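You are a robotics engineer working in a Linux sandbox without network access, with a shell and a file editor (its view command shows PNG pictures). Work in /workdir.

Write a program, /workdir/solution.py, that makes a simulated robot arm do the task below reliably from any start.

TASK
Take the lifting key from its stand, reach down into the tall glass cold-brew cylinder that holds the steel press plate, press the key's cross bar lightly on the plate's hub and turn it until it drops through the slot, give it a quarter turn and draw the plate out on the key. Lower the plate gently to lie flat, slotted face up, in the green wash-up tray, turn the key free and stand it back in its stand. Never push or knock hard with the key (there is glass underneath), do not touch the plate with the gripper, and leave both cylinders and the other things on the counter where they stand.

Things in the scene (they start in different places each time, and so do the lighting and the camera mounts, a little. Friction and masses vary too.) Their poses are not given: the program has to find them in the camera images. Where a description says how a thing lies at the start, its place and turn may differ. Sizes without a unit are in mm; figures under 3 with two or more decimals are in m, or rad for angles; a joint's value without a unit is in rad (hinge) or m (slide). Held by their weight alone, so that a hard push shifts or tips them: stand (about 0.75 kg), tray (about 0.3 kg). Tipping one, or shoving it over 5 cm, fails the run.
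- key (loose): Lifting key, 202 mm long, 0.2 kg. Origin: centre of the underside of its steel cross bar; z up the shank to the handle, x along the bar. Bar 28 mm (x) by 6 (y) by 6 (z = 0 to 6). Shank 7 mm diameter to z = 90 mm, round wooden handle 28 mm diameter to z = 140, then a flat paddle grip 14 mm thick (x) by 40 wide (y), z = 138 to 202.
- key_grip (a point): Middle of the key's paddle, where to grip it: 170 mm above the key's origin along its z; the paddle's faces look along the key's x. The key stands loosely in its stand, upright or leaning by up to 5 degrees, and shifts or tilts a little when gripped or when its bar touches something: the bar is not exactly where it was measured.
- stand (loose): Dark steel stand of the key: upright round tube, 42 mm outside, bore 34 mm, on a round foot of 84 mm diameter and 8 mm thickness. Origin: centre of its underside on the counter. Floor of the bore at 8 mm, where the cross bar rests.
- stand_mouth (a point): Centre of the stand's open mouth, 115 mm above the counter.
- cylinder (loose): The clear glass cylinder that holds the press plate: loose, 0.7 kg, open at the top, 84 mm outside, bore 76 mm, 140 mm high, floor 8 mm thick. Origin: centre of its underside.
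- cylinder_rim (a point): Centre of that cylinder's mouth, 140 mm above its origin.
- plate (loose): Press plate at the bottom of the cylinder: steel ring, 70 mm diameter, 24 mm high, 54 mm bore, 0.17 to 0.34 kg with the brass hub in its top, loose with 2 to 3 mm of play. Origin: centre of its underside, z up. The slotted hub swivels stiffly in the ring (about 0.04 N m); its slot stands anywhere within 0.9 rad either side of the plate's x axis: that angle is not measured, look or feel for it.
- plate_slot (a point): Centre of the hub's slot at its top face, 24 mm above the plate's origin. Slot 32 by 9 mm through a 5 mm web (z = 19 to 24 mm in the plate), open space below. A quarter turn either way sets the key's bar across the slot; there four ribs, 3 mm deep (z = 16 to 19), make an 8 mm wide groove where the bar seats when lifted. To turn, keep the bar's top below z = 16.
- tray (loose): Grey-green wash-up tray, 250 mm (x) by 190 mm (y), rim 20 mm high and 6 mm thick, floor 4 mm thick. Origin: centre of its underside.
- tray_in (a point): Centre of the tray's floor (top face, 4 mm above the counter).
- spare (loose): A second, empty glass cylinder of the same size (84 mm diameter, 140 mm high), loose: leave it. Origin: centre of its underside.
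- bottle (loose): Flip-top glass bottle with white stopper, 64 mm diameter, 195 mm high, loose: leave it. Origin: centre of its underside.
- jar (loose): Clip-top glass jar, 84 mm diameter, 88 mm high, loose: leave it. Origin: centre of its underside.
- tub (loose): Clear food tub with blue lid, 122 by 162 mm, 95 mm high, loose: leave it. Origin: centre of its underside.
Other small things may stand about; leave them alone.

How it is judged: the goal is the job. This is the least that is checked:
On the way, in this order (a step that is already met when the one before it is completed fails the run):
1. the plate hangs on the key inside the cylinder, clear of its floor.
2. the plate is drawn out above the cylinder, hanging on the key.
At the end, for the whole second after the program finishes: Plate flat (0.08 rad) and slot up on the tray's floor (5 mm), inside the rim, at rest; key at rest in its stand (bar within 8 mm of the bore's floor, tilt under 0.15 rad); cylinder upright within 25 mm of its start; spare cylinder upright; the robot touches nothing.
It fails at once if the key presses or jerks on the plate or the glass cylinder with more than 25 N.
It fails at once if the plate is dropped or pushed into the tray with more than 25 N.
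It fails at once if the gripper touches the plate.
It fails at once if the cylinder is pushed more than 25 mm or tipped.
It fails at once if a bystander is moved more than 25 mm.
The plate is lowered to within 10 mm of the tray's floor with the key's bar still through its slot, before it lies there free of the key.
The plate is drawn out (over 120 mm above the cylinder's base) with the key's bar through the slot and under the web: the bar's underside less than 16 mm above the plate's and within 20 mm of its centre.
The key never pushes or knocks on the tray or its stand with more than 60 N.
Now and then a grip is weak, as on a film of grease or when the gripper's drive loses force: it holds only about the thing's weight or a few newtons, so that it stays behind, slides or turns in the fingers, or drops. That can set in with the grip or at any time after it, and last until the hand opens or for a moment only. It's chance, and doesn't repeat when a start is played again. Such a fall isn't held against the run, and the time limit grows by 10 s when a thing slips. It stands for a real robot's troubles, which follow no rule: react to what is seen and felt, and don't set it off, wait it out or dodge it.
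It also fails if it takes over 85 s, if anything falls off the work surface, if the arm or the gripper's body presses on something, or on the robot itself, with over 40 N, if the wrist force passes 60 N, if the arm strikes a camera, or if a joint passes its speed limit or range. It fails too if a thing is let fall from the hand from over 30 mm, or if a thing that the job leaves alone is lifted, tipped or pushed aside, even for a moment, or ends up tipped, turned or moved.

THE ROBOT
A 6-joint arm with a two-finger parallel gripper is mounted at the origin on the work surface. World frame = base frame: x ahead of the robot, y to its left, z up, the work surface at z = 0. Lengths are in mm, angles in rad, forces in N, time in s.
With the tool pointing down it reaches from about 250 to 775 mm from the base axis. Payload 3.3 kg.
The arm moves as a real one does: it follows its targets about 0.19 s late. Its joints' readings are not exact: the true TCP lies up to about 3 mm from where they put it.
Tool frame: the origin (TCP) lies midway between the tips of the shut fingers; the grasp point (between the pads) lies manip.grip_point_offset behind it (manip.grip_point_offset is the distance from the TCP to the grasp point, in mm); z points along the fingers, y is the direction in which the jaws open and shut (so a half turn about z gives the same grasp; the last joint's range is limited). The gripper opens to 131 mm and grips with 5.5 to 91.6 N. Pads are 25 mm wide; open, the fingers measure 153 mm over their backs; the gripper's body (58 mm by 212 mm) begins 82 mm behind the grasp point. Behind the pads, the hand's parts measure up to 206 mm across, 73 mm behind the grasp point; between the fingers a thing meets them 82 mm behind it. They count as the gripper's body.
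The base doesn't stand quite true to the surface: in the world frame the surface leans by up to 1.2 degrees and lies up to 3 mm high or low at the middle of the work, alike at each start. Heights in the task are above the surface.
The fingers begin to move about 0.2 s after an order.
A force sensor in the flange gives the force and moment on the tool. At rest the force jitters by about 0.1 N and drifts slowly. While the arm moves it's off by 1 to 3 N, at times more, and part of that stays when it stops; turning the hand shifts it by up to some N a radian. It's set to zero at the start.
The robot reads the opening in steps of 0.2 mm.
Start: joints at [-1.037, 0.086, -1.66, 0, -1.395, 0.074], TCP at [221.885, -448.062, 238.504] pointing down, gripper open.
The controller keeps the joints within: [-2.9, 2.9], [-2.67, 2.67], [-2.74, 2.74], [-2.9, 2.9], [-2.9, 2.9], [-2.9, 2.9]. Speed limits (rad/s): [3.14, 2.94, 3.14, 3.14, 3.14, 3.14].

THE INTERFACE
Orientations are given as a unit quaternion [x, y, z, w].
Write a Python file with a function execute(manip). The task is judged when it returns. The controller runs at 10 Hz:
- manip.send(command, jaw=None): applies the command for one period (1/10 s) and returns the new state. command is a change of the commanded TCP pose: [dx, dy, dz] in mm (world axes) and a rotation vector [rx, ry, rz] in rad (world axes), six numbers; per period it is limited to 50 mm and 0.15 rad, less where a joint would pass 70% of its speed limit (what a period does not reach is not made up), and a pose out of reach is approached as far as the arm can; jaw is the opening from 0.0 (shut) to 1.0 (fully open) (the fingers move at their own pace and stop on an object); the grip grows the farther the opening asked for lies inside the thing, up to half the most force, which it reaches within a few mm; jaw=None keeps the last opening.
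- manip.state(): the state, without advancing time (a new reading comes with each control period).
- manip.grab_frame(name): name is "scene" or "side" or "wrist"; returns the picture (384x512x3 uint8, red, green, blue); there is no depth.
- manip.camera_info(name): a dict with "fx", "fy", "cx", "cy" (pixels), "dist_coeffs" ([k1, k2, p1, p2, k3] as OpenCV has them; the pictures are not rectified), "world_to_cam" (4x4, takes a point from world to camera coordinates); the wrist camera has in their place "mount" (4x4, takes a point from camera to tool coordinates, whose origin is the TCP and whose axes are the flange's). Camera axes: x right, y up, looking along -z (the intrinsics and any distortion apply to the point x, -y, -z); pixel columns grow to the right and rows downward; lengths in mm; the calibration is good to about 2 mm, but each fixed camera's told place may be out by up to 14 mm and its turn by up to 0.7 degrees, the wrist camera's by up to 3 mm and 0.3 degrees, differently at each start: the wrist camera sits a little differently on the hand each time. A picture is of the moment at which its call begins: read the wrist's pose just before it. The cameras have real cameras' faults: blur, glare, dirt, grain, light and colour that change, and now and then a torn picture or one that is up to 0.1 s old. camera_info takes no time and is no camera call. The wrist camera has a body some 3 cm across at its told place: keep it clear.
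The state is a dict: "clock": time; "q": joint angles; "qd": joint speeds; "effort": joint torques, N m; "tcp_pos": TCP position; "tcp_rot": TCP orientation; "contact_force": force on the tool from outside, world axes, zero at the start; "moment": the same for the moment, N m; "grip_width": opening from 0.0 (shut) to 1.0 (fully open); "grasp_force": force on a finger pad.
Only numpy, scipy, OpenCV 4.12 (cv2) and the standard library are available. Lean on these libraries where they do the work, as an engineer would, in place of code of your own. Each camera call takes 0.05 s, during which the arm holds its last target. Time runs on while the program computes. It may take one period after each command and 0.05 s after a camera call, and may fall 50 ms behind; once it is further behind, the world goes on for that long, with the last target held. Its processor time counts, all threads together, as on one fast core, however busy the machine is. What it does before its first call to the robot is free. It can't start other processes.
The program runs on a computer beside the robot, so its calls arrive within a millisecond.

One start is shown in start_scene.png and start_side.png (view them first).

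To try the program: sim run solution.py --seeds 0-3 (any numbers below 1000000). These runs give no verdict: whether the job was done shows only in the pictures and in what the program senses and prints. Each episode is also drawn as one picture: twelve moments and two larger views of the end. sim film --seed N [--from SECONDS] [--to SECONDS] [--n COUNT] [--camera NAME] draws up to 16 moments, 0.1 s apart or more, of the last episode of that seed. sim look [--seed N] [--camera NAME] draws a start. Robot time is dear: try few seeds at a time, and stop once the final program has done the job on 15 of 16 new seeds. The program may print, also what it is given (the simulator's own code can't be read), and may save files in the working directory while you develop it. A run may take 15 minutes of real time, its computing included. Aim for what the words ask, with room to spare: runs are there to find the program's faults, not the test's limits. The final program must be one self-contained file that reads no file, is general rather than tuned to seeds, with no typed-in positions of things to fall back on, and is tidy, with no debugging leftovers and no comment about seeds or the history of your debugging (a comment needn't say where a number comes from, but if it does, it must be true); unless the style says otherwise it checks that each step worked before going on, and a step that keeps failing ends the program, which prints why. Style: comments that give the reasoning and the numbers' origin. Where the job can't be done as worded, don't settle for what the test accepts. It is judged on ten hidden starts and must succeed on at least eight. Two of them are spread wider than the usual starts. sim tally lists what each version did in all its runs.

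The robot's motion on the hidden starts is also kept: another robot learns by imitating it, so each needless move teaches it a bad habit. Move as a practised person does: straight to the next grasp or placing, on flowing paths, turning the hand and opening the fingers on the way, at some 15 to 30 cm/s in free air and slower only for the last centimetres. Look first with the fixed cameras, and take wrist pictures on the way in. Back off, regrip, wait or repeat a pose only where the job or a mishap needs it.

View /workdir/start_scene.png

View /workdir/start_side.png

```bash
cd /workdir; ls -la; sim --help; sim run --help; sim look --help; sim film --help; nproc; python3 -c "import sys,scipy,numpy,cv2;print(sys.version,scipy.__version__,numpy.__version__,cv2.__version__)"; pip list 2>/dev/null
```

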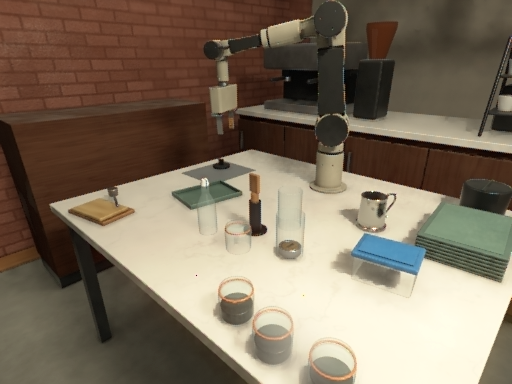

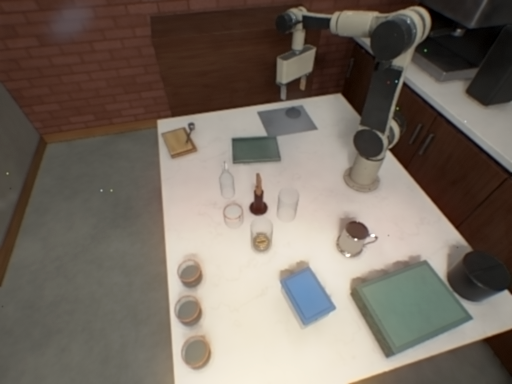

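```text
total 448
drwxr-xr-x  3 agent agent   4096 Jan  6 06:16 .
drwxr-xr-x 23 root  root    4096 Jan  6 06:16 ..
drwxr-xr-x  2 agent agent   4096 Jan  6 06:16 pics
-rw-r--r--  1 agent agent 238652 Jan  1  1970 start_scene.png
-rw-r--r--  1 agent agent 201644 Jan  1  1970 start_side.png
usage: sim [-h] {run,look,film,tally} ...

positional arguments:
  {run,look,film,tally}

options:
  -h, --help            show this help message and exit
usage: sim run [-h] [--seeds SEEDS] [--film] program

positional arguments:
  program

options:
  -h, --help     show this help message and exit
  --seeds SEEDS
  --film
usage: sim look [-h] [--seed SEED] [--camera CAMERA]

options:
  -h, --help       show this help message and exit
  --seed SEED
  --camera CAMERA
usage: sim film [-h] [--seed SEED] [--from START] [--to STOP] [--n N]
                [--camera CAMERA]

options:
  -h, --help       show this help message and exit
  --seed SEED
  --from START
  --to STOP
  --n N
  --camera CAMERA
4
3.13.15 (main, Aug  5 2026, 12:25:43) [GCC 15.3.0] 1.16.1 2.3.5 4.12.0
```

```bash
cd /workdir; mkdir -p d; cat > probe.py <<'E'
import numpy as np, cv2, pickle, time, os
def execute(manip):
    out={}
    s=manip.state(); print(s)
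    for c in ("scene","side","wrist"):
        out[c]=[manip.grab_frame(c) for _ in range(3)]
        out[c+"_i"]=manip.camera_info(c)
        print(c,out[c+"_i"])
    print([a for a in dir(manip) if a[0]!='_'], manip.grip_point_offset)
    out['s']=s
    n=len([f for f in os.listdir('d') if f.startswith('p')])
    pickle.dump(out,open('d/p%d_%d.pkl'%(n,time.time_ns()%100000),'wb'))
E
time sim run probe.py --seeds 0-0; ls d pics; time sim look --seed 1; ls pics
```

```text
seed 0: ran (1.75 s)
  peaks (forces smoothed over 0.04 s; joint_speed as a share of its limit): {'wrist_N': 0.02, 'joint_speed': 0.0}
  printed:
    {'clock': 0.0, 'q': array([-1.03700914e+00,  8.64961906e-02, -1.66077716e+00,  1.13291593e-04,
           -1.39519272e+00,  7.39823938e-02]), 'qd': array([ 5.76636486e-04, -3.82766720e-04, -1.89549286e-03, -5.83640758e-04,
           -1.76076933e-04,  5.03138872e-05]), 'effort': array([ 1.38897111e-01, -2.24694115e+01,  1.90193946e+01, -9.82634277e-01,
           -6.16328886e-02,  1.14788949e-02]), 'tcp_pos': array([ 221.80182538, -447.85477043,  238.07935673]), 'tcp_rot': array([ 8.49633782e-01, -5.27372964e-01, -3.61225638e-04, -2.51678607e-04]), 'contact_force': array([0., 0., 0.]), 'moment': array([-9.01470852e-05, -1.26839829e-03,  7.67267315e-04]), 'grasp_force': 0.0, 'grip_width': 0.9997255679219395}
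    scene {'fx': 327.36, 'fy': 327.36, 'cx': 257.98, 'cy': 202.62, 'dist_coeffs': array([0.0384, 0.    , 0.    , 0.    , 0.    ]), 'world_to_cam': array([[-7.17528218e-01,  6.96518804e-01,  3.84866235e-03,
             3.39335178e+02],
           [-3.03318595e-01, -3.17432247e-01,  8.98462352e-01,
             8.73920792e+01],
           [ 6.27017612e-01,  6.43504720e-01,  4.39033700e-01,
            -1.52485199e+03],
           [ 0.00000000e+00,  0.00000000e+00,  0.00000000e+00,
             1.00000000e+00]])}
    side {'fx': 279.75466666666665, 'fy': 279.584, 'cx': 256.57733333333334, 'cy': 195.42533333333333, 'dist_coeffs': array([0., 0., 0., 0., 0.]), 'world_to_cam': array([[-9.81361811e-01,  1.91582750e-01,  1.50015291e-02,
             5.46345695e+02],
           [-1.36710547e-01, -7.50879312e-01,  6.46135037e-01,
             5.58862846e+01],
           [ 1.35052665e-01,  6.32041383e-01,  7.63075664e-01,
            -1.35339877e+03],
           [ 0.00000000e+00,  0.00000000e+00,  0.00000000e+00,
             1.00000000e+00]])}
    wrist {'fx': 345.92, 'fy': 345.76, 'cx': 256.3, 'cy': 191.82, 'dist_coeffs': array([-0.028 ,  0.0185,  0.    ,  0.    ,  0.    ]), 'mount': array([[-1.08426152e-03,  9.62999515e-01,  2.69500945e-01,
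             8.10664204e+01],
           [ 9.99999406e-01,  1.01375092e-03,  4.00812057e-04,
            -1.93963232e+01],
           [ 1.12774985e-04,  2.69501219e-01, -9.63000042e-01,
            -1.84141618e+02],
           [ 0.00000000e+00,  0.00000000e+00,  0.00000000e+00,
             1.00000000e+00]])}
    ['Unreachable', 'camera_info', 'grab_frame', 'grip_point_offset', 'send', 'state'] 11.5
1 run
d:
p0_20506.pkl

pics:
picture: /workdir/pics/look_1.png
look_1.png

real	0m9.058s
user	0m0.051s
sys	0m0.013s

real	0m4.890s
user	0m0.048s
sys	0m0.012s
```

View /workdir/pics/look_1.png

```bash
cd /workdir; rm d/*; cat > probe.py <<'E'
import numpy as np, cv2, pickle, time, os
def execute(manip):
    out={}
    s=manip.state()
    for c in ("scene","side","wrist"):
        out[c]=[manip.grab_frame(c) for _ in range(3)]
        out[c+"_i"]=manip.camera_info(c)
    out['s']=s
    n='d/p%d.pkl'%(time.time_ns())
    print(n)
    pickle.dump(out,open(n,'wb'))
E
time sim run probe.py --seeds 0-11 > log; cat log; sim tally
```

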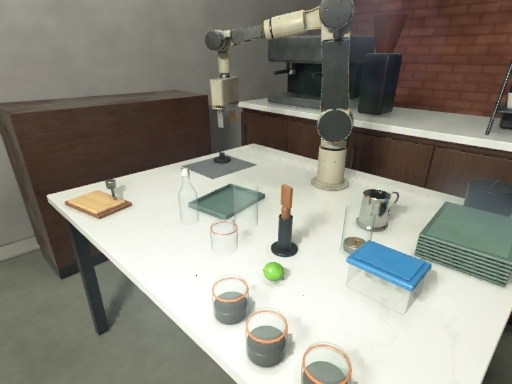

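```text
seed 0: ran (1.75 s)
  peaks (forces smoothed over 0.04 s; joint_speed as a share of its limit): {'wrist_N': 0.02, 'joint_speed': 0.0}
  printed:
    d/p1799216249218367349.pkl
seed 1: ran (1.75 s)
  peaks (forces smoothed over 0.04 s; joint_speed as a share of its limit): {'wrist_N': 0.02, 'joint_speed': 0.0}
  printed:
    d/p1799216255561697676.pkl
seed 2: ran (1.75 s)
  peaks (forces smoothed over 0.04 s; joint_speed as a share of its limit): {'wrist_N': 0.02, 'joint_speed': 0.0}
  printed:
    d/p1799216256474845640.pkl
seed 3: ran (1.75 s)
  peaks (forces smoothed over 0.04 s; joint_speed as a share of its limit): {'wrist_N': 0.02, 'joint_speed': 0.0}
  printed:
    d/p1799216257530477134.pkl
seed 4: ran (1.75 s)
  peaks (forces smoothed over 0.04 s; joint_speed as a share of its limit): {'wrist_N': 0.02, 'joint_speed': 0.0}
  printed:
    d/p1799216260608453189.pkl
seed 5: ran (1.75 s)
  peaks (forces smoothed over 0.04 s; joint_speed as a share of its limit): {'wrist_N': 0.02, 'joint_speed': 0.0}
  printed:
    d/p1799216265884145116.pkl
seed 6: ran (1.75 s)
  peaks (forces smoothed over 0.04 s; joint_speed as a share of its limit): {'wrist_N': 0.02, 'joint_speed': 0.0}
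  printed:
    d/p1799216266485856956.pkl
seed 7: ran (1.75 s)
  peaks (forces smoothed over 0.04 s; joint_speed as a share of its limit): {'wrist_N': 0.02, 'joint_speed': 0.0}
  printed:
    d/p1799216268185404428.pkl
seed 8: ran (1.75 s)
  peaks (forces smoothed over 0.04 s; joint_speed as a share of its limit): {'wrist_N': 0.02, 'joint_speed': 0.0}
  printed:
    d/p1799216271035859677.pkl
seed 9: ran (1.75 s)
  peaks (forces smoothed over 0.04 s; joint_speed as a share of its limit): {'wrist_N': 0.02, 'joint_speed': 0.0}
  printed:
    d/p1799216274804767839.pkl
seed 10: ran (1.75 s)
  peaks (forces smoothed over 0.04 s; joint_speed as a share of its limit): {'wrist_N': 0.02, 'joint_speed': 0.0}
  printed:
    d/p1799216276321829661.pkl
seed 11: ran (1.75 s)
  peaks (forces smoothed over 0.04 s; joint_speed as a share of its limit): {'wrist_N': 0.02, 'joint_speed': 0.0}
  printed:
    d/p1799216275974745866.pkl
12 run
version 1, probe.py: 1 runs, on seeds 0; peak wrist force 0 N, highest fall 0 mm, largest shift of a thing to be left alone 0 mm
version 2, probe.py: 12 runs, on seeds 0-11; peak wrist force 0 N, highest fall 0 mm, largest shift of a thing to be left alone 0 mm
The program as it stands hasn't run.

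real	0m30.128s
user	0m0.062s
sys	0m0.015s
```

```bash
cd /workdir; i=0; for f in $(grep -o 'd/p[0-9]*.pkl' log); do mv $f d/s$i.pkl; i=$((i+1)); done
cat > m.py <<'E'
import pickle,numpy as np,cv2
np.set_printoptions(precision=3,suppress=True)
D=[pickle.load(open(f'd/s{i}.pkl','rb')) for i in range(12)]
for c,(x0,x1,y0,y1) in (('scene',(130,450,130,330)),('side',(130,420,100,330))):
  for h in range(2):
    ims=[cv2.resize(d[c][0][y0:y1,x0:x1,::-1],None,fx=2.4,fy=2.4,interpolation=cv2.INTER_CUBIC) for d in D[h*6:h*6+6]]
    cv2.imwrite(f'pics/{c}{h}.png',np.vstack([np.hstack(ims[i:i+2]) for i in (0,2,4)]))
  for d in D: print(c,np.linalg.inv(d[c+'_i']['world_to_cam'])[:3,3],d[c+'_i']['fx'])
for d in D: print(d['wrist_i']['mount'][:3,3])
cv2.imwrite('pics/w.png',np.hstack([d['wrist'][0][...,::-1] for d in D[:3]]))
E
python3 m.py
```

View /workdir/pics/scene0.png

View /workdir/pics/side0.png

View /workdir/pics/scene1.png

View /workdir/pics/side1.png

View /workdir/pics/w.png

```text
scene [1226.099  772.637  589.637] 327.36
scene [1232.917  750.78   545.438] 327.36
scene [1242.326  786.354  566.446] 327.36
scene [1244.742  771.367  569.407] 327.36
scene [1240.532  794.013  576.052] 327.36
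scene [1236.412  764.584  573.821] 327.36
scene [1229.954  771.75   581.533] 327.36
scene [1216.435  763.285  546.798] 327.36
scene [1262.846  775.428  545.619] 327.36
scene [1228.859  783.642  558.437] 327.36
scene [1229.567  784.666  571.683] 327.36
scene [1219.452  790.948  568.332] 327.36
side [726.583 792.697 988.44 ] 279.75466666666665
side [ 725.957  806.727 1004.728] 279.75466666666665
side [ 725.142  815.008 1028.245] 279.75466666666665
side [705.936 824.271 992.464] 279.75466666666665
side [ 740.831  775.878 1019.695] 279.75466666666665
side [ 703.854  803.489 1013.114] 279.75466666666665
side [ 723.419  802.486 1008.132] 279.75466666666665
side [ 706.825  793.8   1012.965] 279.75466666666665
side [ 737.698  791.155 1033.573] 279.75466666666665
side [ 738.14   812.031 1008.264] 279.75466666666665
side [ 740.644  820.406 1031.058] 279.75466666666665
side [ 735.989  790.457 1039.772] 279.75466666666665
[  81.066  -19.396 -184.142]
[  81.066  -19.395 -184.14 ]
[  81.069  -19.39  -184.139]
[  81.067  -19.394 -184.14 ]
[  81.065  -19.396 -184.14 ]
[  81.069  -19.391 -184.14 ]
[  81.066  -19.395 -184.14 ]
[  81.065  -19.395 -184.137]
[  81.068  -19.39  -184.138]
[  81.069  -19.393 -184.142]
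[  81.067  -19.395 -184.142]
[  81.067  -19.391 -184.137]
```

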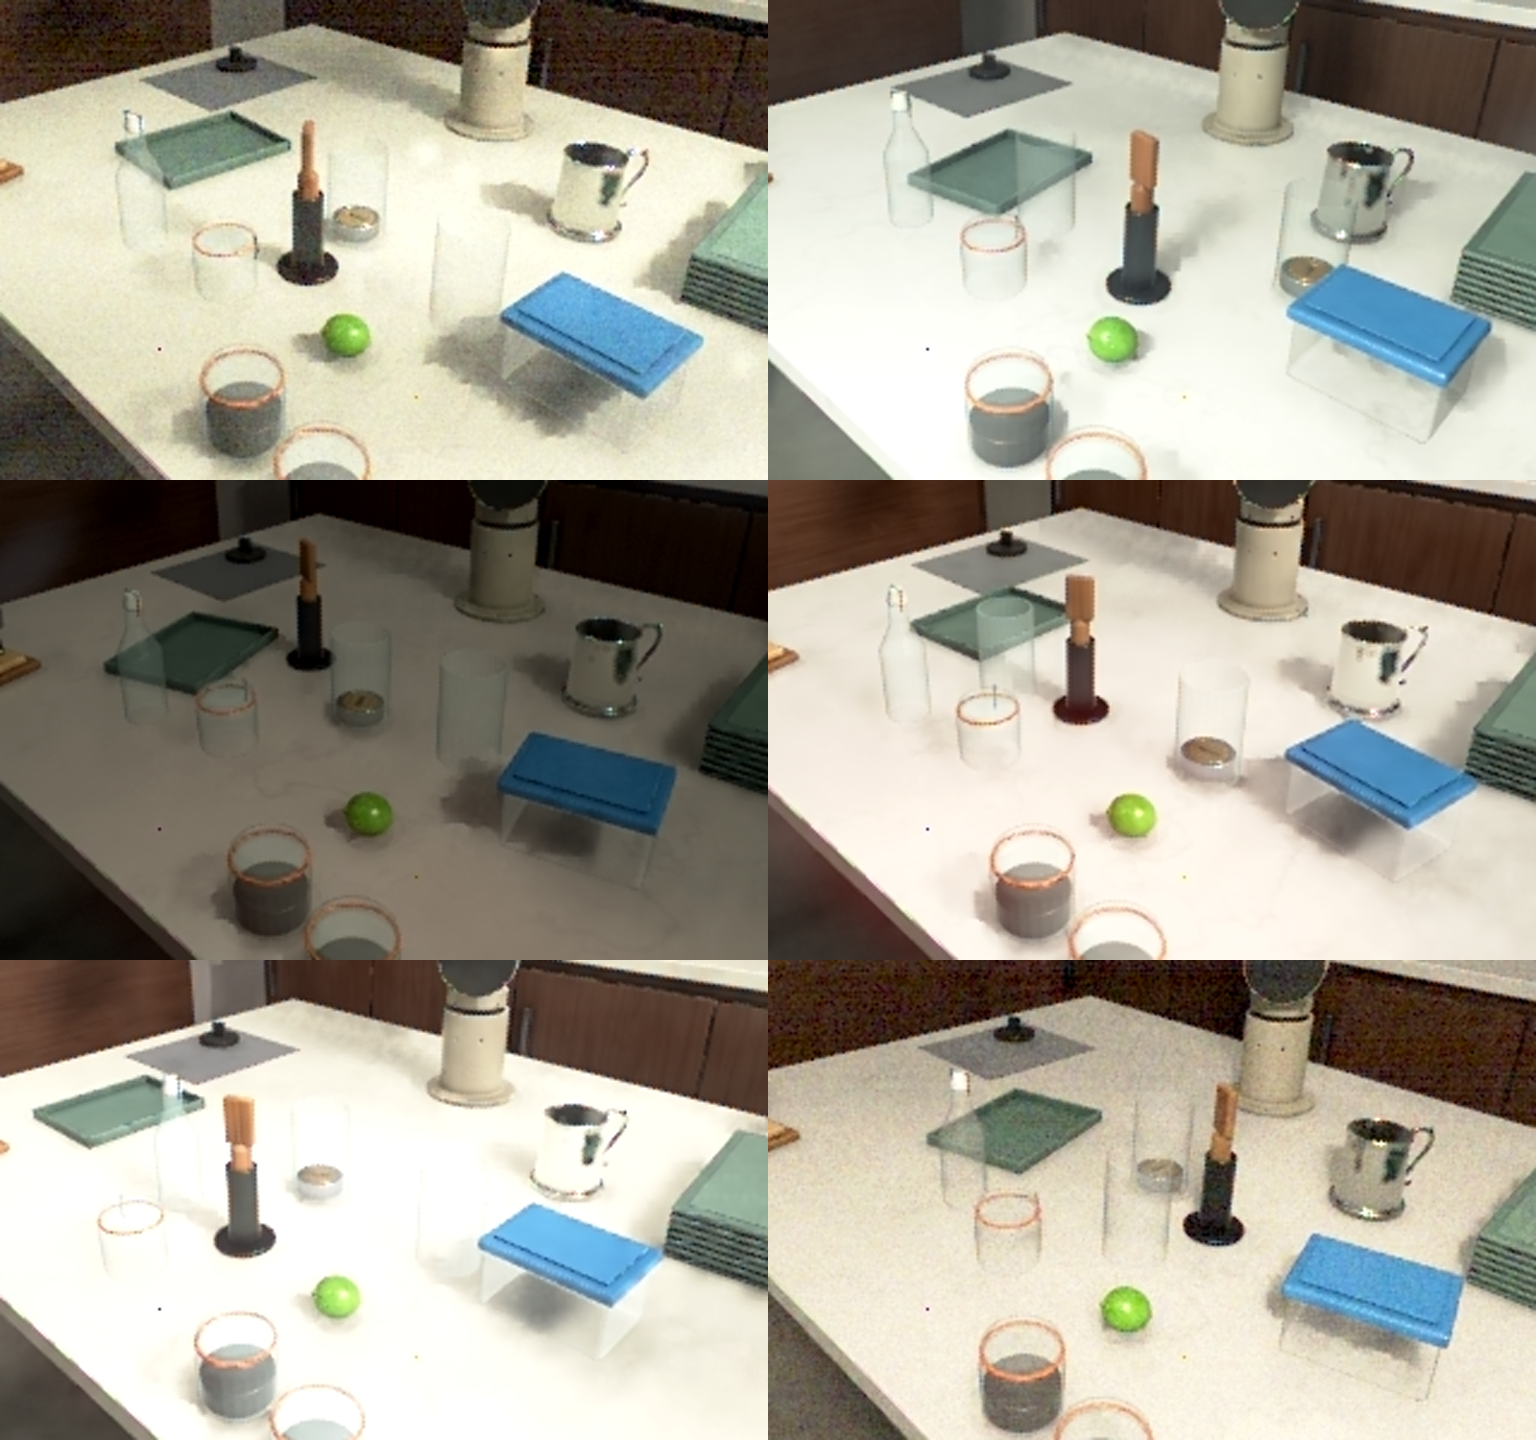

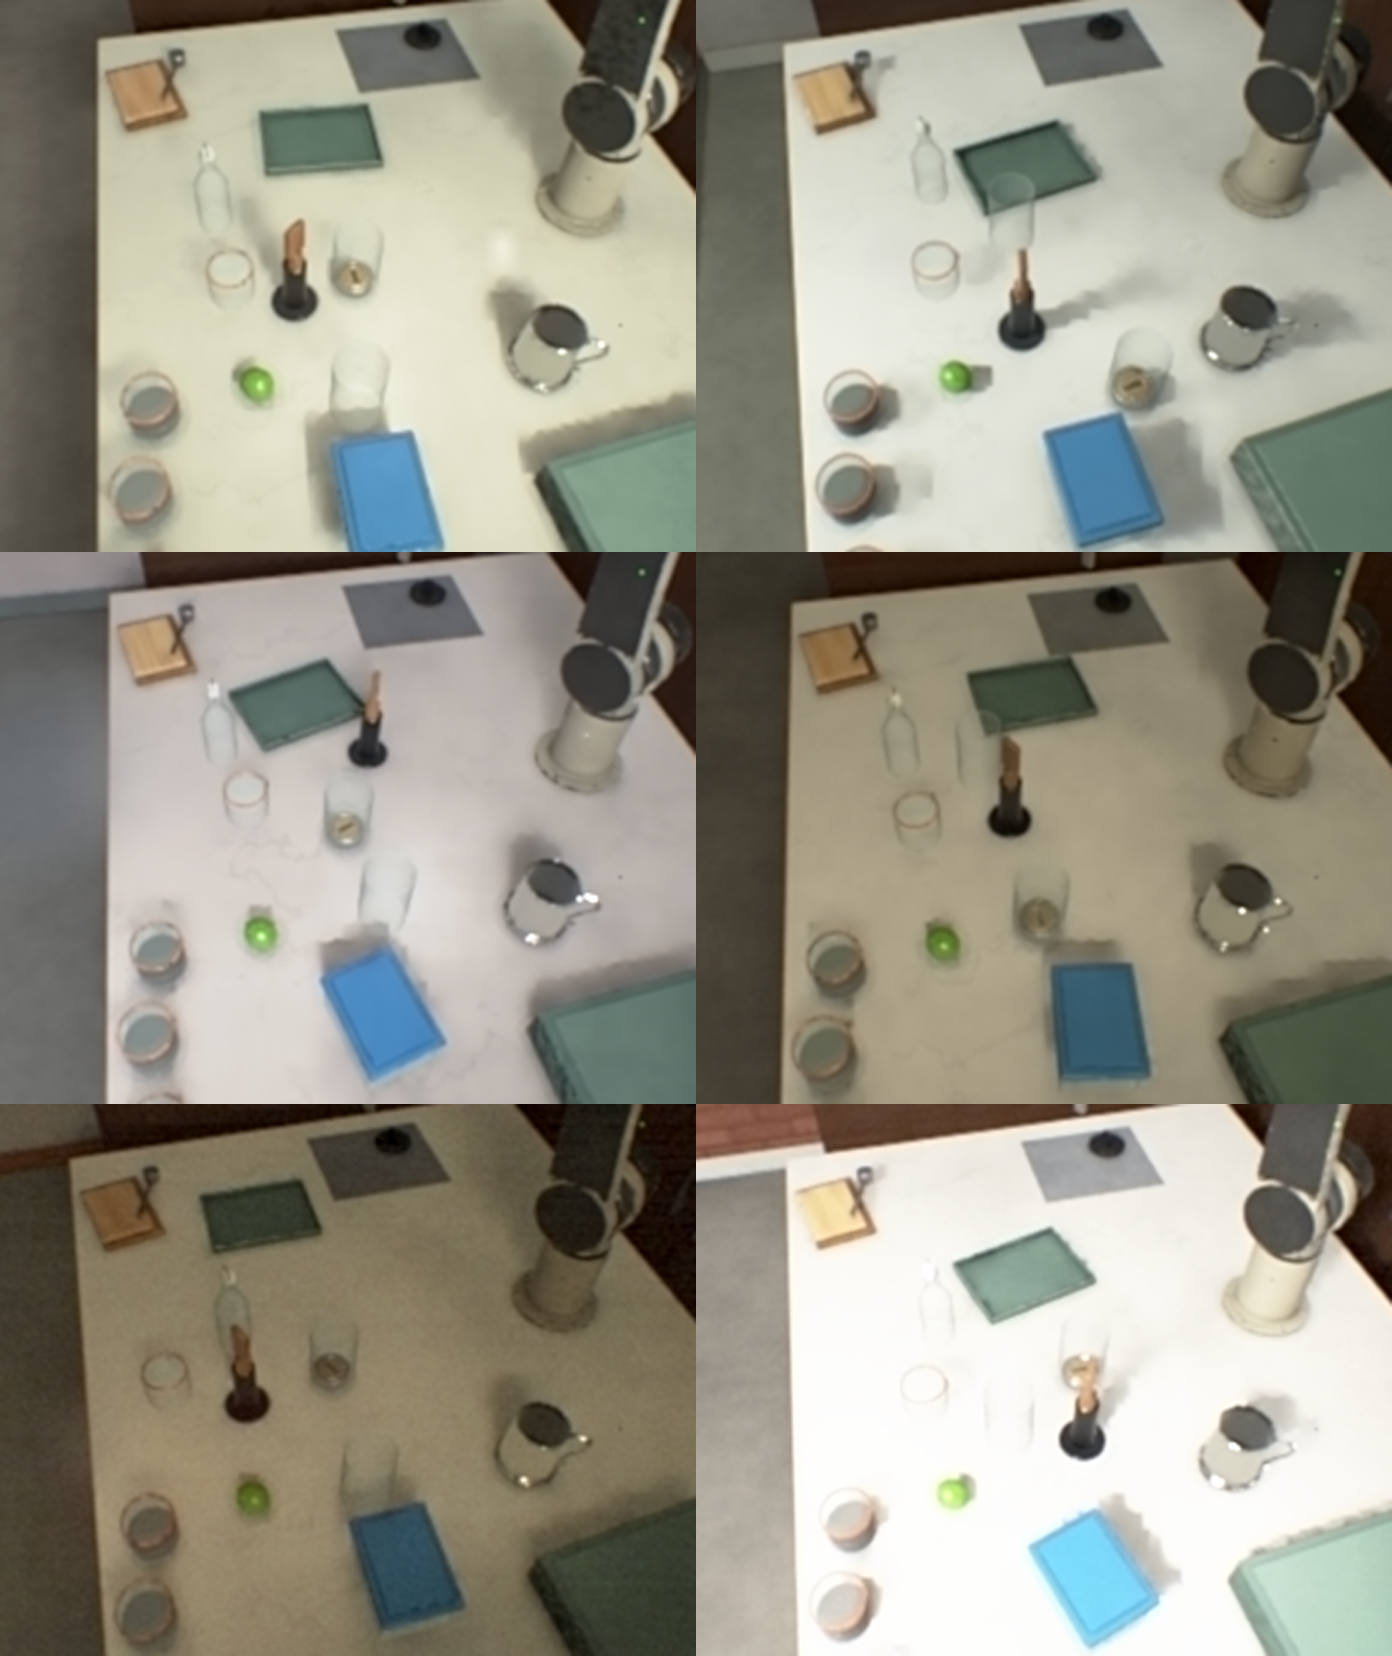

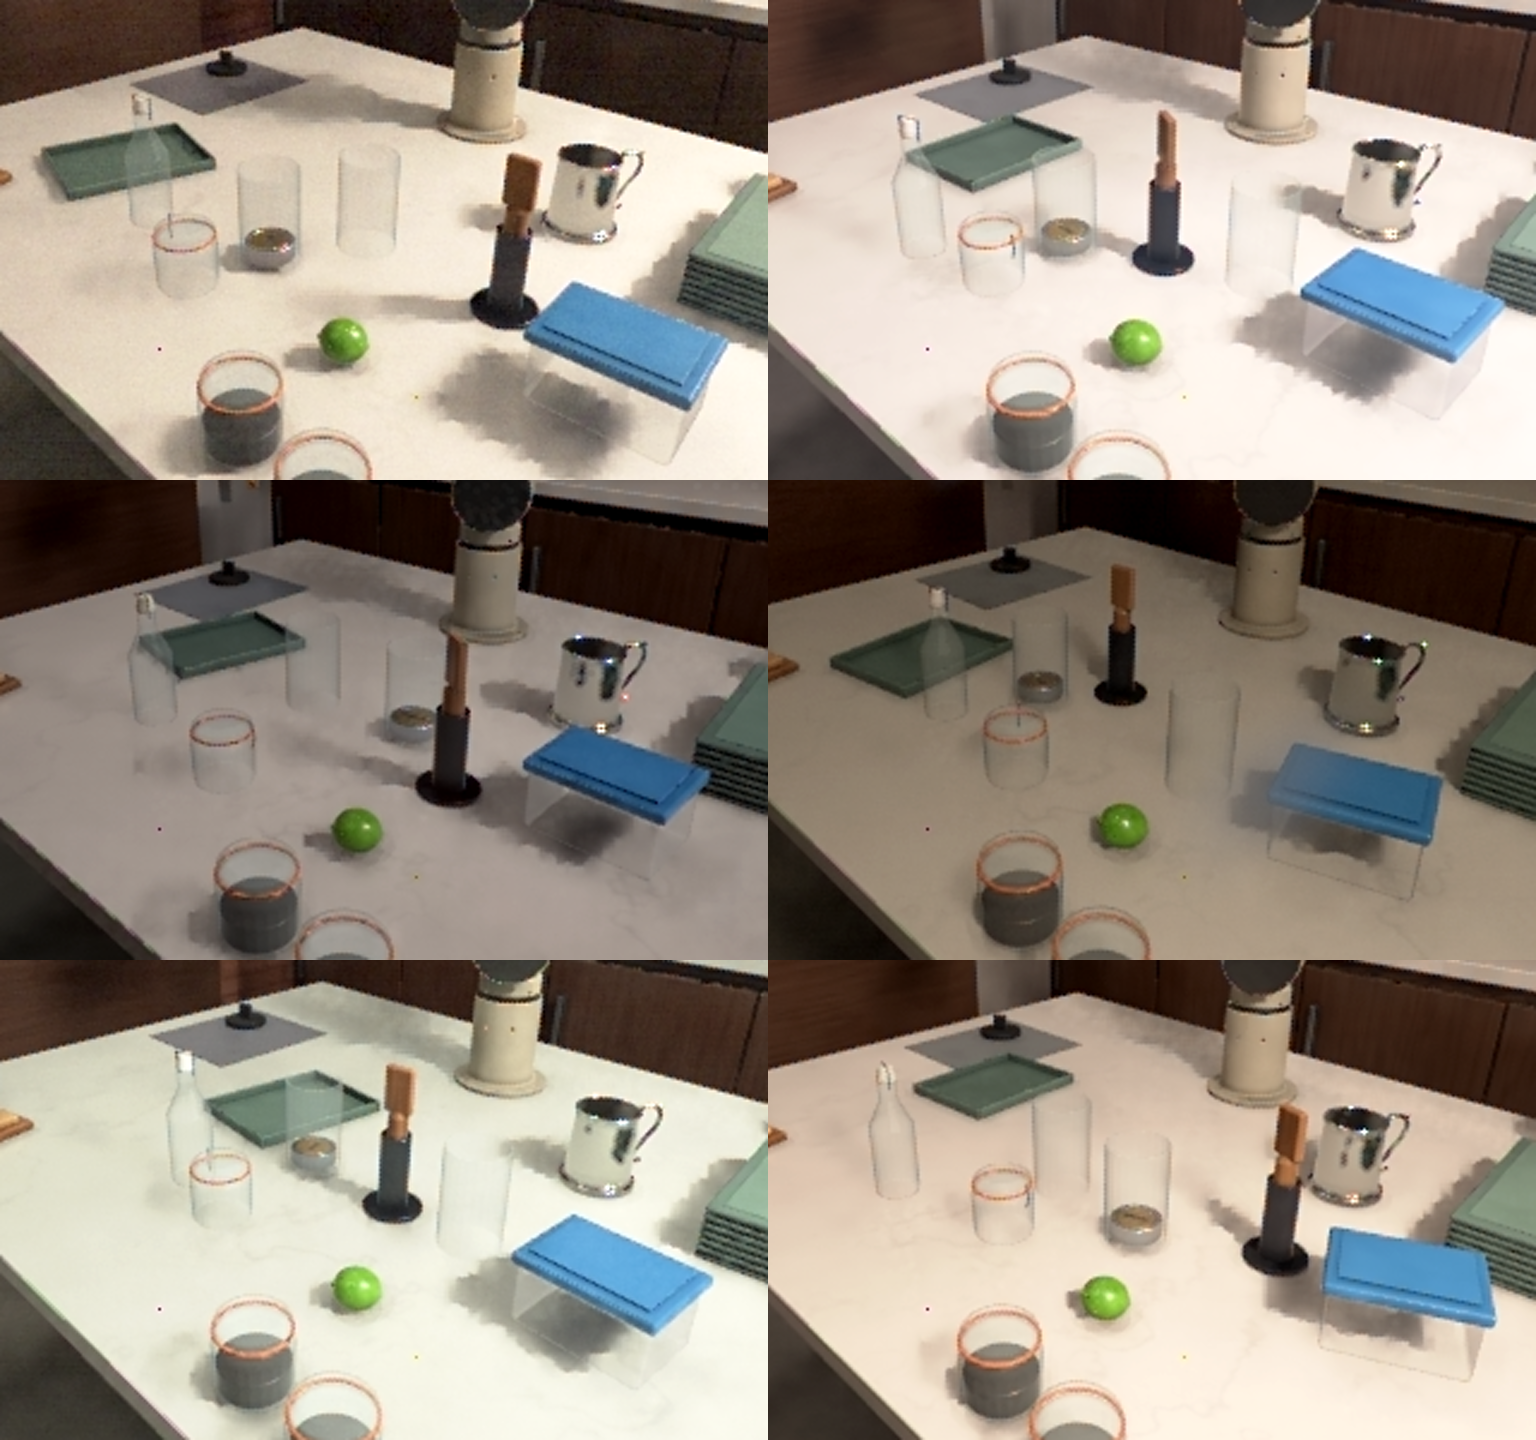

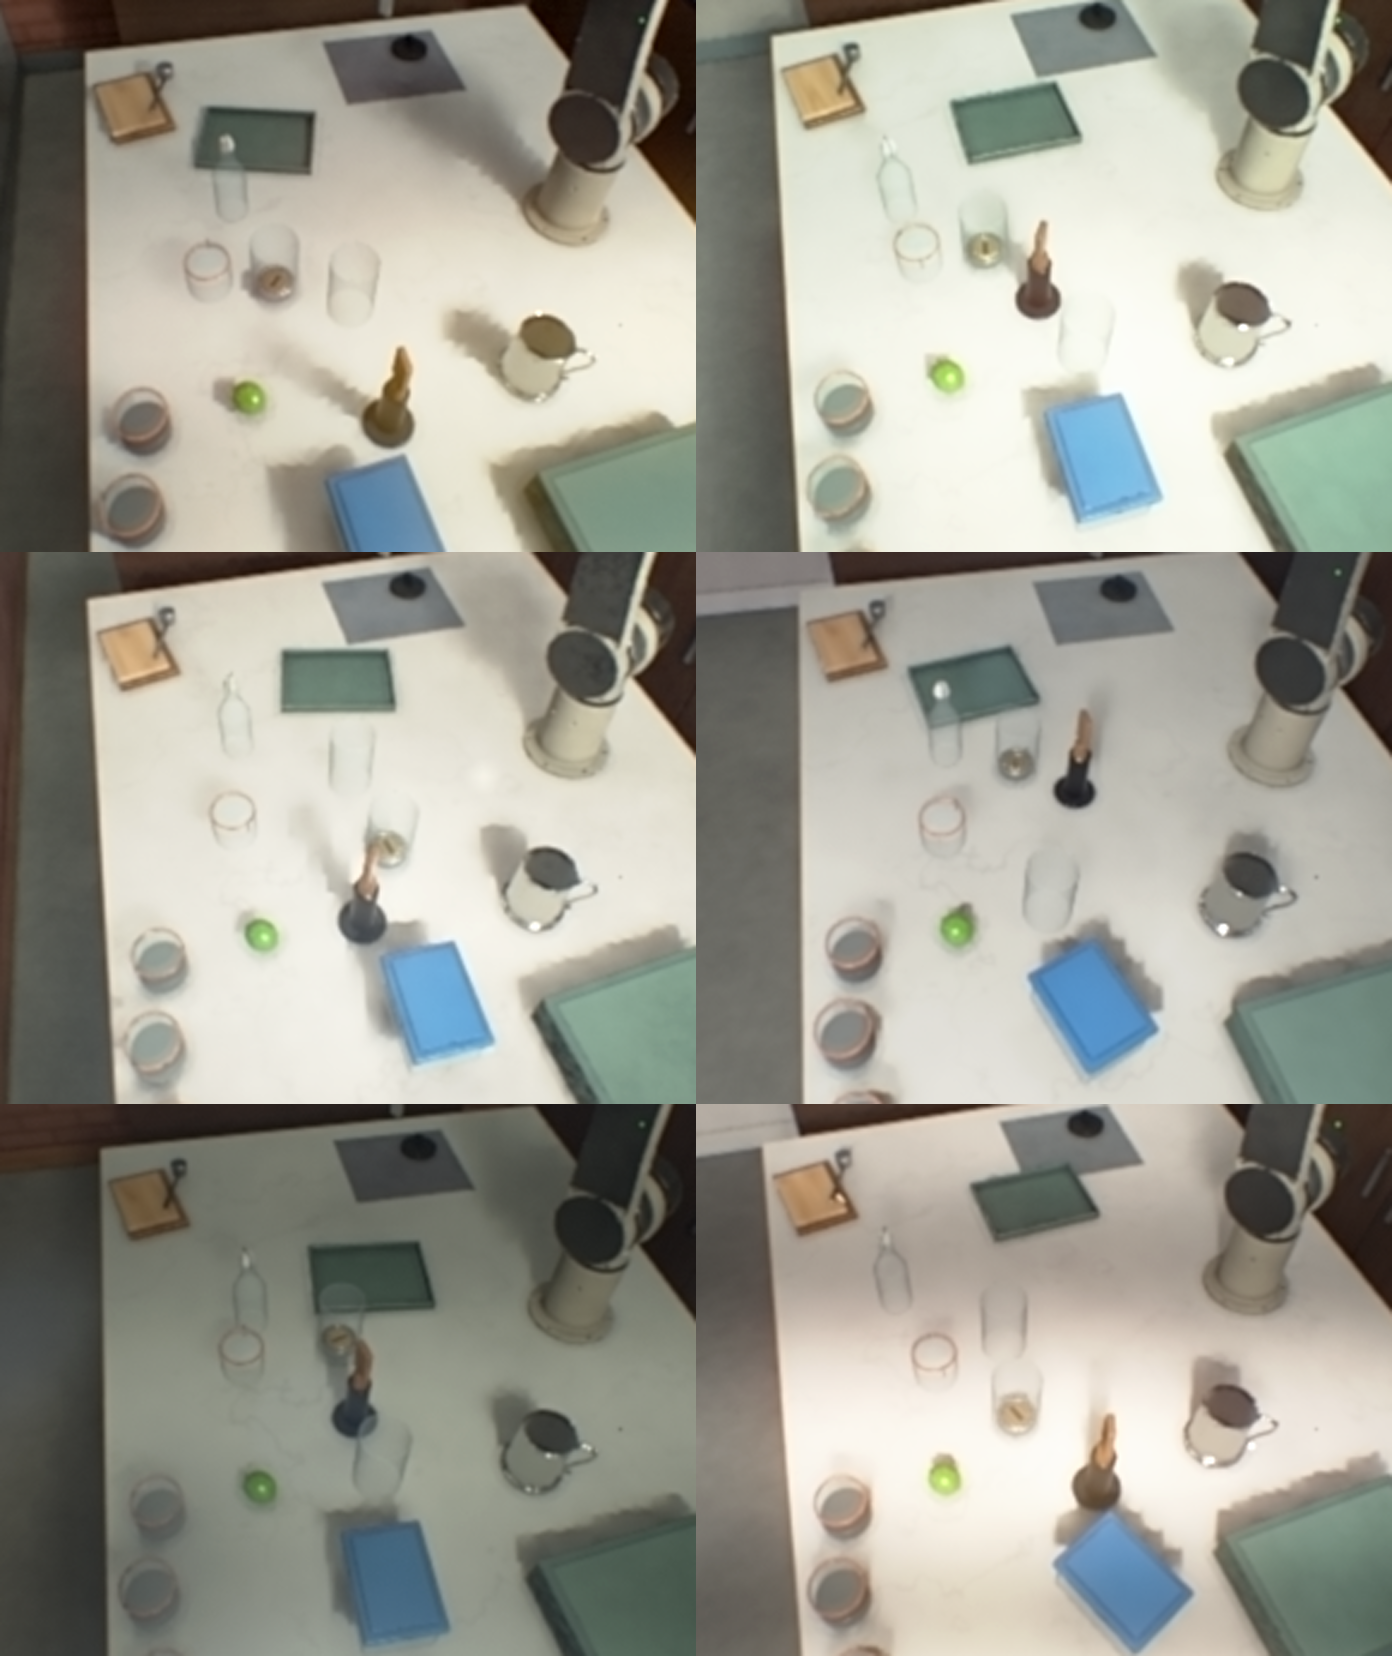

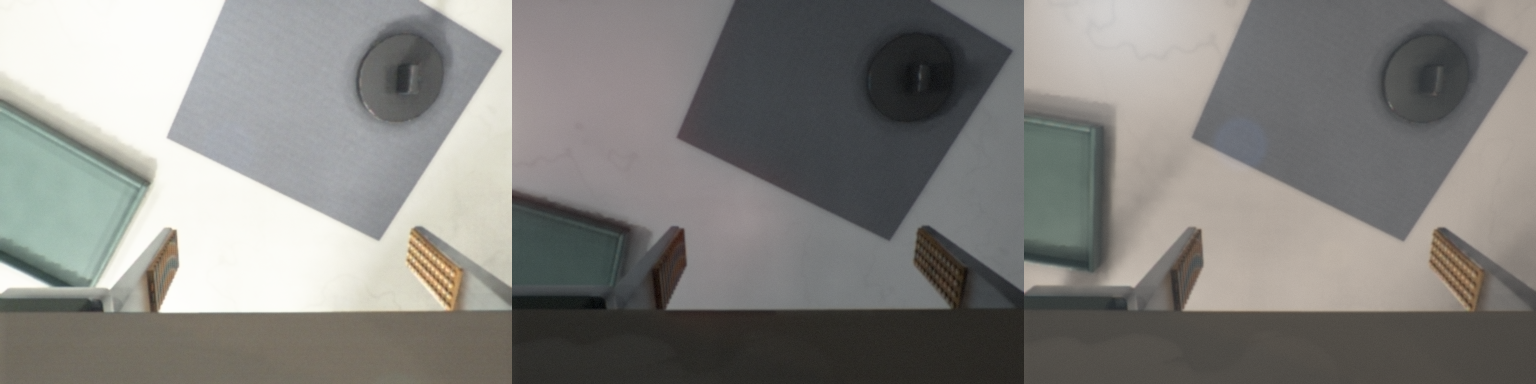

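```bash
cd /workdir; cat > vis0.py <<'E'
import numpy as np, cv2
from scipy.spatial.transform import Rotation as Rot
cv2.setNumThreads(1)
FLIP=np.diag([1.,-1,-1])
class View:
    def __init__(s,img,info,R,c):
        s.img=img; s.R=R; s.c=c   # R: world->opencv cam
        s.f=np.array([info['fx'],info['fy']]); s.pp=np.array([info['cx'],info['cy']]); s.k=info['dist_coeffs']
    def project(s,P):
        q=(P-s.c)@s.R.T
        n=q[...,:2]/q[...,2:]
        r2=np.minimum((n*n).sum(-1,keepdims=True),2)
        return n*(1+r2*(s.k[0]+r2*s.k[1]))*s.f+s.pp
def fixed(img,info):
    W=np.asarray(info['world_to_cam'])
    return View(img,info,FLIP@W[:3,:3],-W[:3,:3].T@W[:3,3])
def relative(img,size):
    f=cv2.GaussianBlur(img.astype(np.float32),(0,0),0.7)
    sm=cv2.resize(f,None,fx=.25,fy=.25,interpolation=cv2.INTER_AREA)
    k=np.ones((size//4|1,)*2,np.uint8)
    bg=cv2.blur(cv2.morphologyEx(sm,cv2.MORPH_CLOSE,k),(5,5))
    return f/(cv2.resize(bg,img.shape[1::-1])+1)
def feats(img):
    n=relative(img,70)
    r,g,b=cv2.split(n); L=(r+g+b)/3
    return L,(r-b)/(L+.15),(g-r)/(L+.15)
STEP=5.
GX,GY=np.meshgrid(np.arange(200,850,STEP),np.arange(-600,500,STEP),indexing='ij')
def ground(v,f,z):
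    uv=v.project(np.dstack([GX,GY,np.full_like(GX,z)])).astype(np.float32)
    return cv2.remap(f,uv,None,cv2.INTER_LINEAR,borderMode=cv2.BORDER_REPLICATE)
def ring(m,r0,r1):
    n=int(r1/STEP)+1; y,x=np.mgrid[-n:n+1,-n:n+1]*STEP; d=np.hypot(x,y)
    k=((d>=r0)&(d<=r1)).astype(np.float32)
    return cv2.filter2D(m,-1,k/k.sum())
def maps(v):
    L,warm,green=feats(v.img)
    dark=np.clip((.75-L)/.35,0,1); wood=np.clip(warm/.35,0,1)
    g0=ground(v,dark,6)
    foot=ring(g0,0,38)-ring(g0,52,70)
    tube=np.mean([ring(ground(v,dark,z),0,12) for z in (40,70,95)],0)
    hand=np.mean([ring(ground(v,wood,z),0,8) for z in (135,160,185)],0)
    stand=np.clip(foot,0,1)*tube*(.2+hand)
    dim=np.clip((.97-L)/.25,0,1)
    d=ground(v,dim,24); w=ground(v,np.clip(warm/.2,0,1),32); dk=ground(v,np.clip((.4-L)/.15,0,1),24)
    plate=np.clip(ring(d,0,33)-ring(d,55,75),0,1)*np.clip(ring(w,0,22)-ring(w,36,55),0,1)*(1-ring(ground(v,np.clip((green-.1)/.1,0,1),24),0,30))*(1-ring(dk,0,33))
    t=ground(v,np.clip(green/.12,0,1)*np.clip((.9-L)/.15,0,1),10)
    return stand,plate,t
def peak(m):
    i=np.unravel_index(m.argmax(),m.shape); return np.array([GX[i],GY[i]]),m[i]
E
cat > t0.py <<'E'
from vis0 import *
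import pickle,time,glob
np.set_printoptions(precision=2,suppress=True)
rows=[]
for i in range(12):
    d=pickle.load(open(f'd/s{i}.pkl','rb')); t=time.time(); o=[];r=[]
    for c in ('scene','side'):
        v=fixed(d[c][0],d[c+'_i']); s,p,tr=maps(v)
        a,b=peak(p); p2=p*(np.hypot(GX-a[0],GY-a[1])>60)
        a2,_=peak(s); s2=s*(np.hypot(GX-a2[0],GY-a2[1])>60)
        print(i,c,'stand',*peak(s),'%.2f'%s2.max(),'plate',*peak(p),*peak(p2))
        r+=[np.dstack([np.clip(p*2,0,1),tr,s])*255, ground(v,v.img[...,::-1].copy(),10)]
    rows.append(np.hstack(r)); print(time.time()-t)
cv2.imwrite('pics/a.png',np.hstack([np.vstack(rows[:6]),np.vstack(rows[6:])]))
E
python3 t0.py
```

View /workdir/pics/a.png

```text
0 scene stand [590. 120.] 0.9836007 0.29 plate [475. 105.] 0.48614785 [845. 295.] 0.4313715
0 side stand [605. 140.] 0.9814813 0.12 plate [495. 120.] 0.6563346 [580.  10.] 0.29023123
0.15639042854309082
1 scene stand [585. 220.] 1.04218 0.37 plate [265. -50.] 0.4835864 [445. 365.] 0.47478175
1 side stand [565. 215.] 0.74862844 0.19 plate [420. 365.] 0.6251362 [845. 425.] 0.44141915
0.13531970977783203
2 scene stand [440. -60.] 1.0130064 0.38 plate [530. 130.] 0.669491 [845. 325.] 0.4189017
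2 side stand [440. -70.] 0.6938272 0.10 plate [530. 120.] 0.5746077 [ 415. -160.] 0.26686817
0.15091943740844727
3 scene stand [545.  50.] 1.063038 0.34 plate [550. 270.] 0.57996047 [845. 310.] 0.4268165
3 side stand [540.  40.] 1.0406665 0.20 plate [540. 270.] 0.49423093 [845. 300.] 0.45212132
0.14092302322387695
4 scene stand [650.  75.] 1.0632352 0.29 plate [475.  45.] 0.5696193 [845. 290.] 0.53002065
4 side stand [665.  95.] 1.0237534 0.13 plate [505.  75.] 0.5999813 [695. 280.] 0.4107541
0.1486191749572754
5 scene stand [455. 210.] 1.0473405 0.38 plate [845. 295.] 0.46820626 [200.  35.] 0.31118312
5 side stand [460. 230.] 0.83325565 0.06 plate [845. 310.] 0.5744728 [690. 285.] 0.42119074
0.13710927963256836
6 scene stand [500. 360.] 0.85668135 0.39 plate [625.  70.] 0.5373125 [725. 300.] 0.23203161
6 side stand [490. 375.] 0.99743325 0.09 plate [620.  80.] 0.7144544 [705. 295.] 0.5634646
0.1501750946044922
7 scene stand [500. 180.] 1.017563 0.33 plate [845. 310.] 0.52080595 [565.  60.] 0.4549247
7 side stand [515. 175.] 0.7098802 0.09 plate [585.  60.] 0.5273009 [845. 310.] 0.44979727
0.145599365234375
8 scene stand [540. 295.] 0.82564616 0.41 plate [200.  75.] 0.3249818 [465. 165.] 0.32213196
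8 side stand [520. 280.] 0.5316678 0.06 plate [445. 150.] 0.5096855 [505. 230.] 0.29371014
0.14012408256530762
9 scene stand [435.  40.] 1.0365161 0.44 plate [530. -40.] 0.6146968 [845. 310.] 0.49138367
9 side stand [435.  50.] 0.7666941 0.09 plate [535. -25.] 0.44587785 [400. -30.] 0.42069894
0.14007163047790527
10 scene stand [510. 190.] 1.063021 0.33 plate [375.  80.] 0.40602195 [845. 315.] 0.3965765
10 side stand [505. 190.] 0.70992416 0.07 plate [495.  25.] 0.33062908 [485. 125.] 0.2933143
0.14470911026000977
11 scene stand [455. 340.] 0.7736317 0.35 plate [550. 190.] 0.73082453 [845. 295.] 0.47668394
11 side stand [475. 360.] 0.8078099 0.12 plate [560. 190.] 0.6650005 [705. 275.] 0.58721906
0.14521050453186035
[ WARN:0@2.383] global loadsave.cpp:1063 imwrite_ Unsupported depth image for selected encoder is fallbacked to CV_8U.
```

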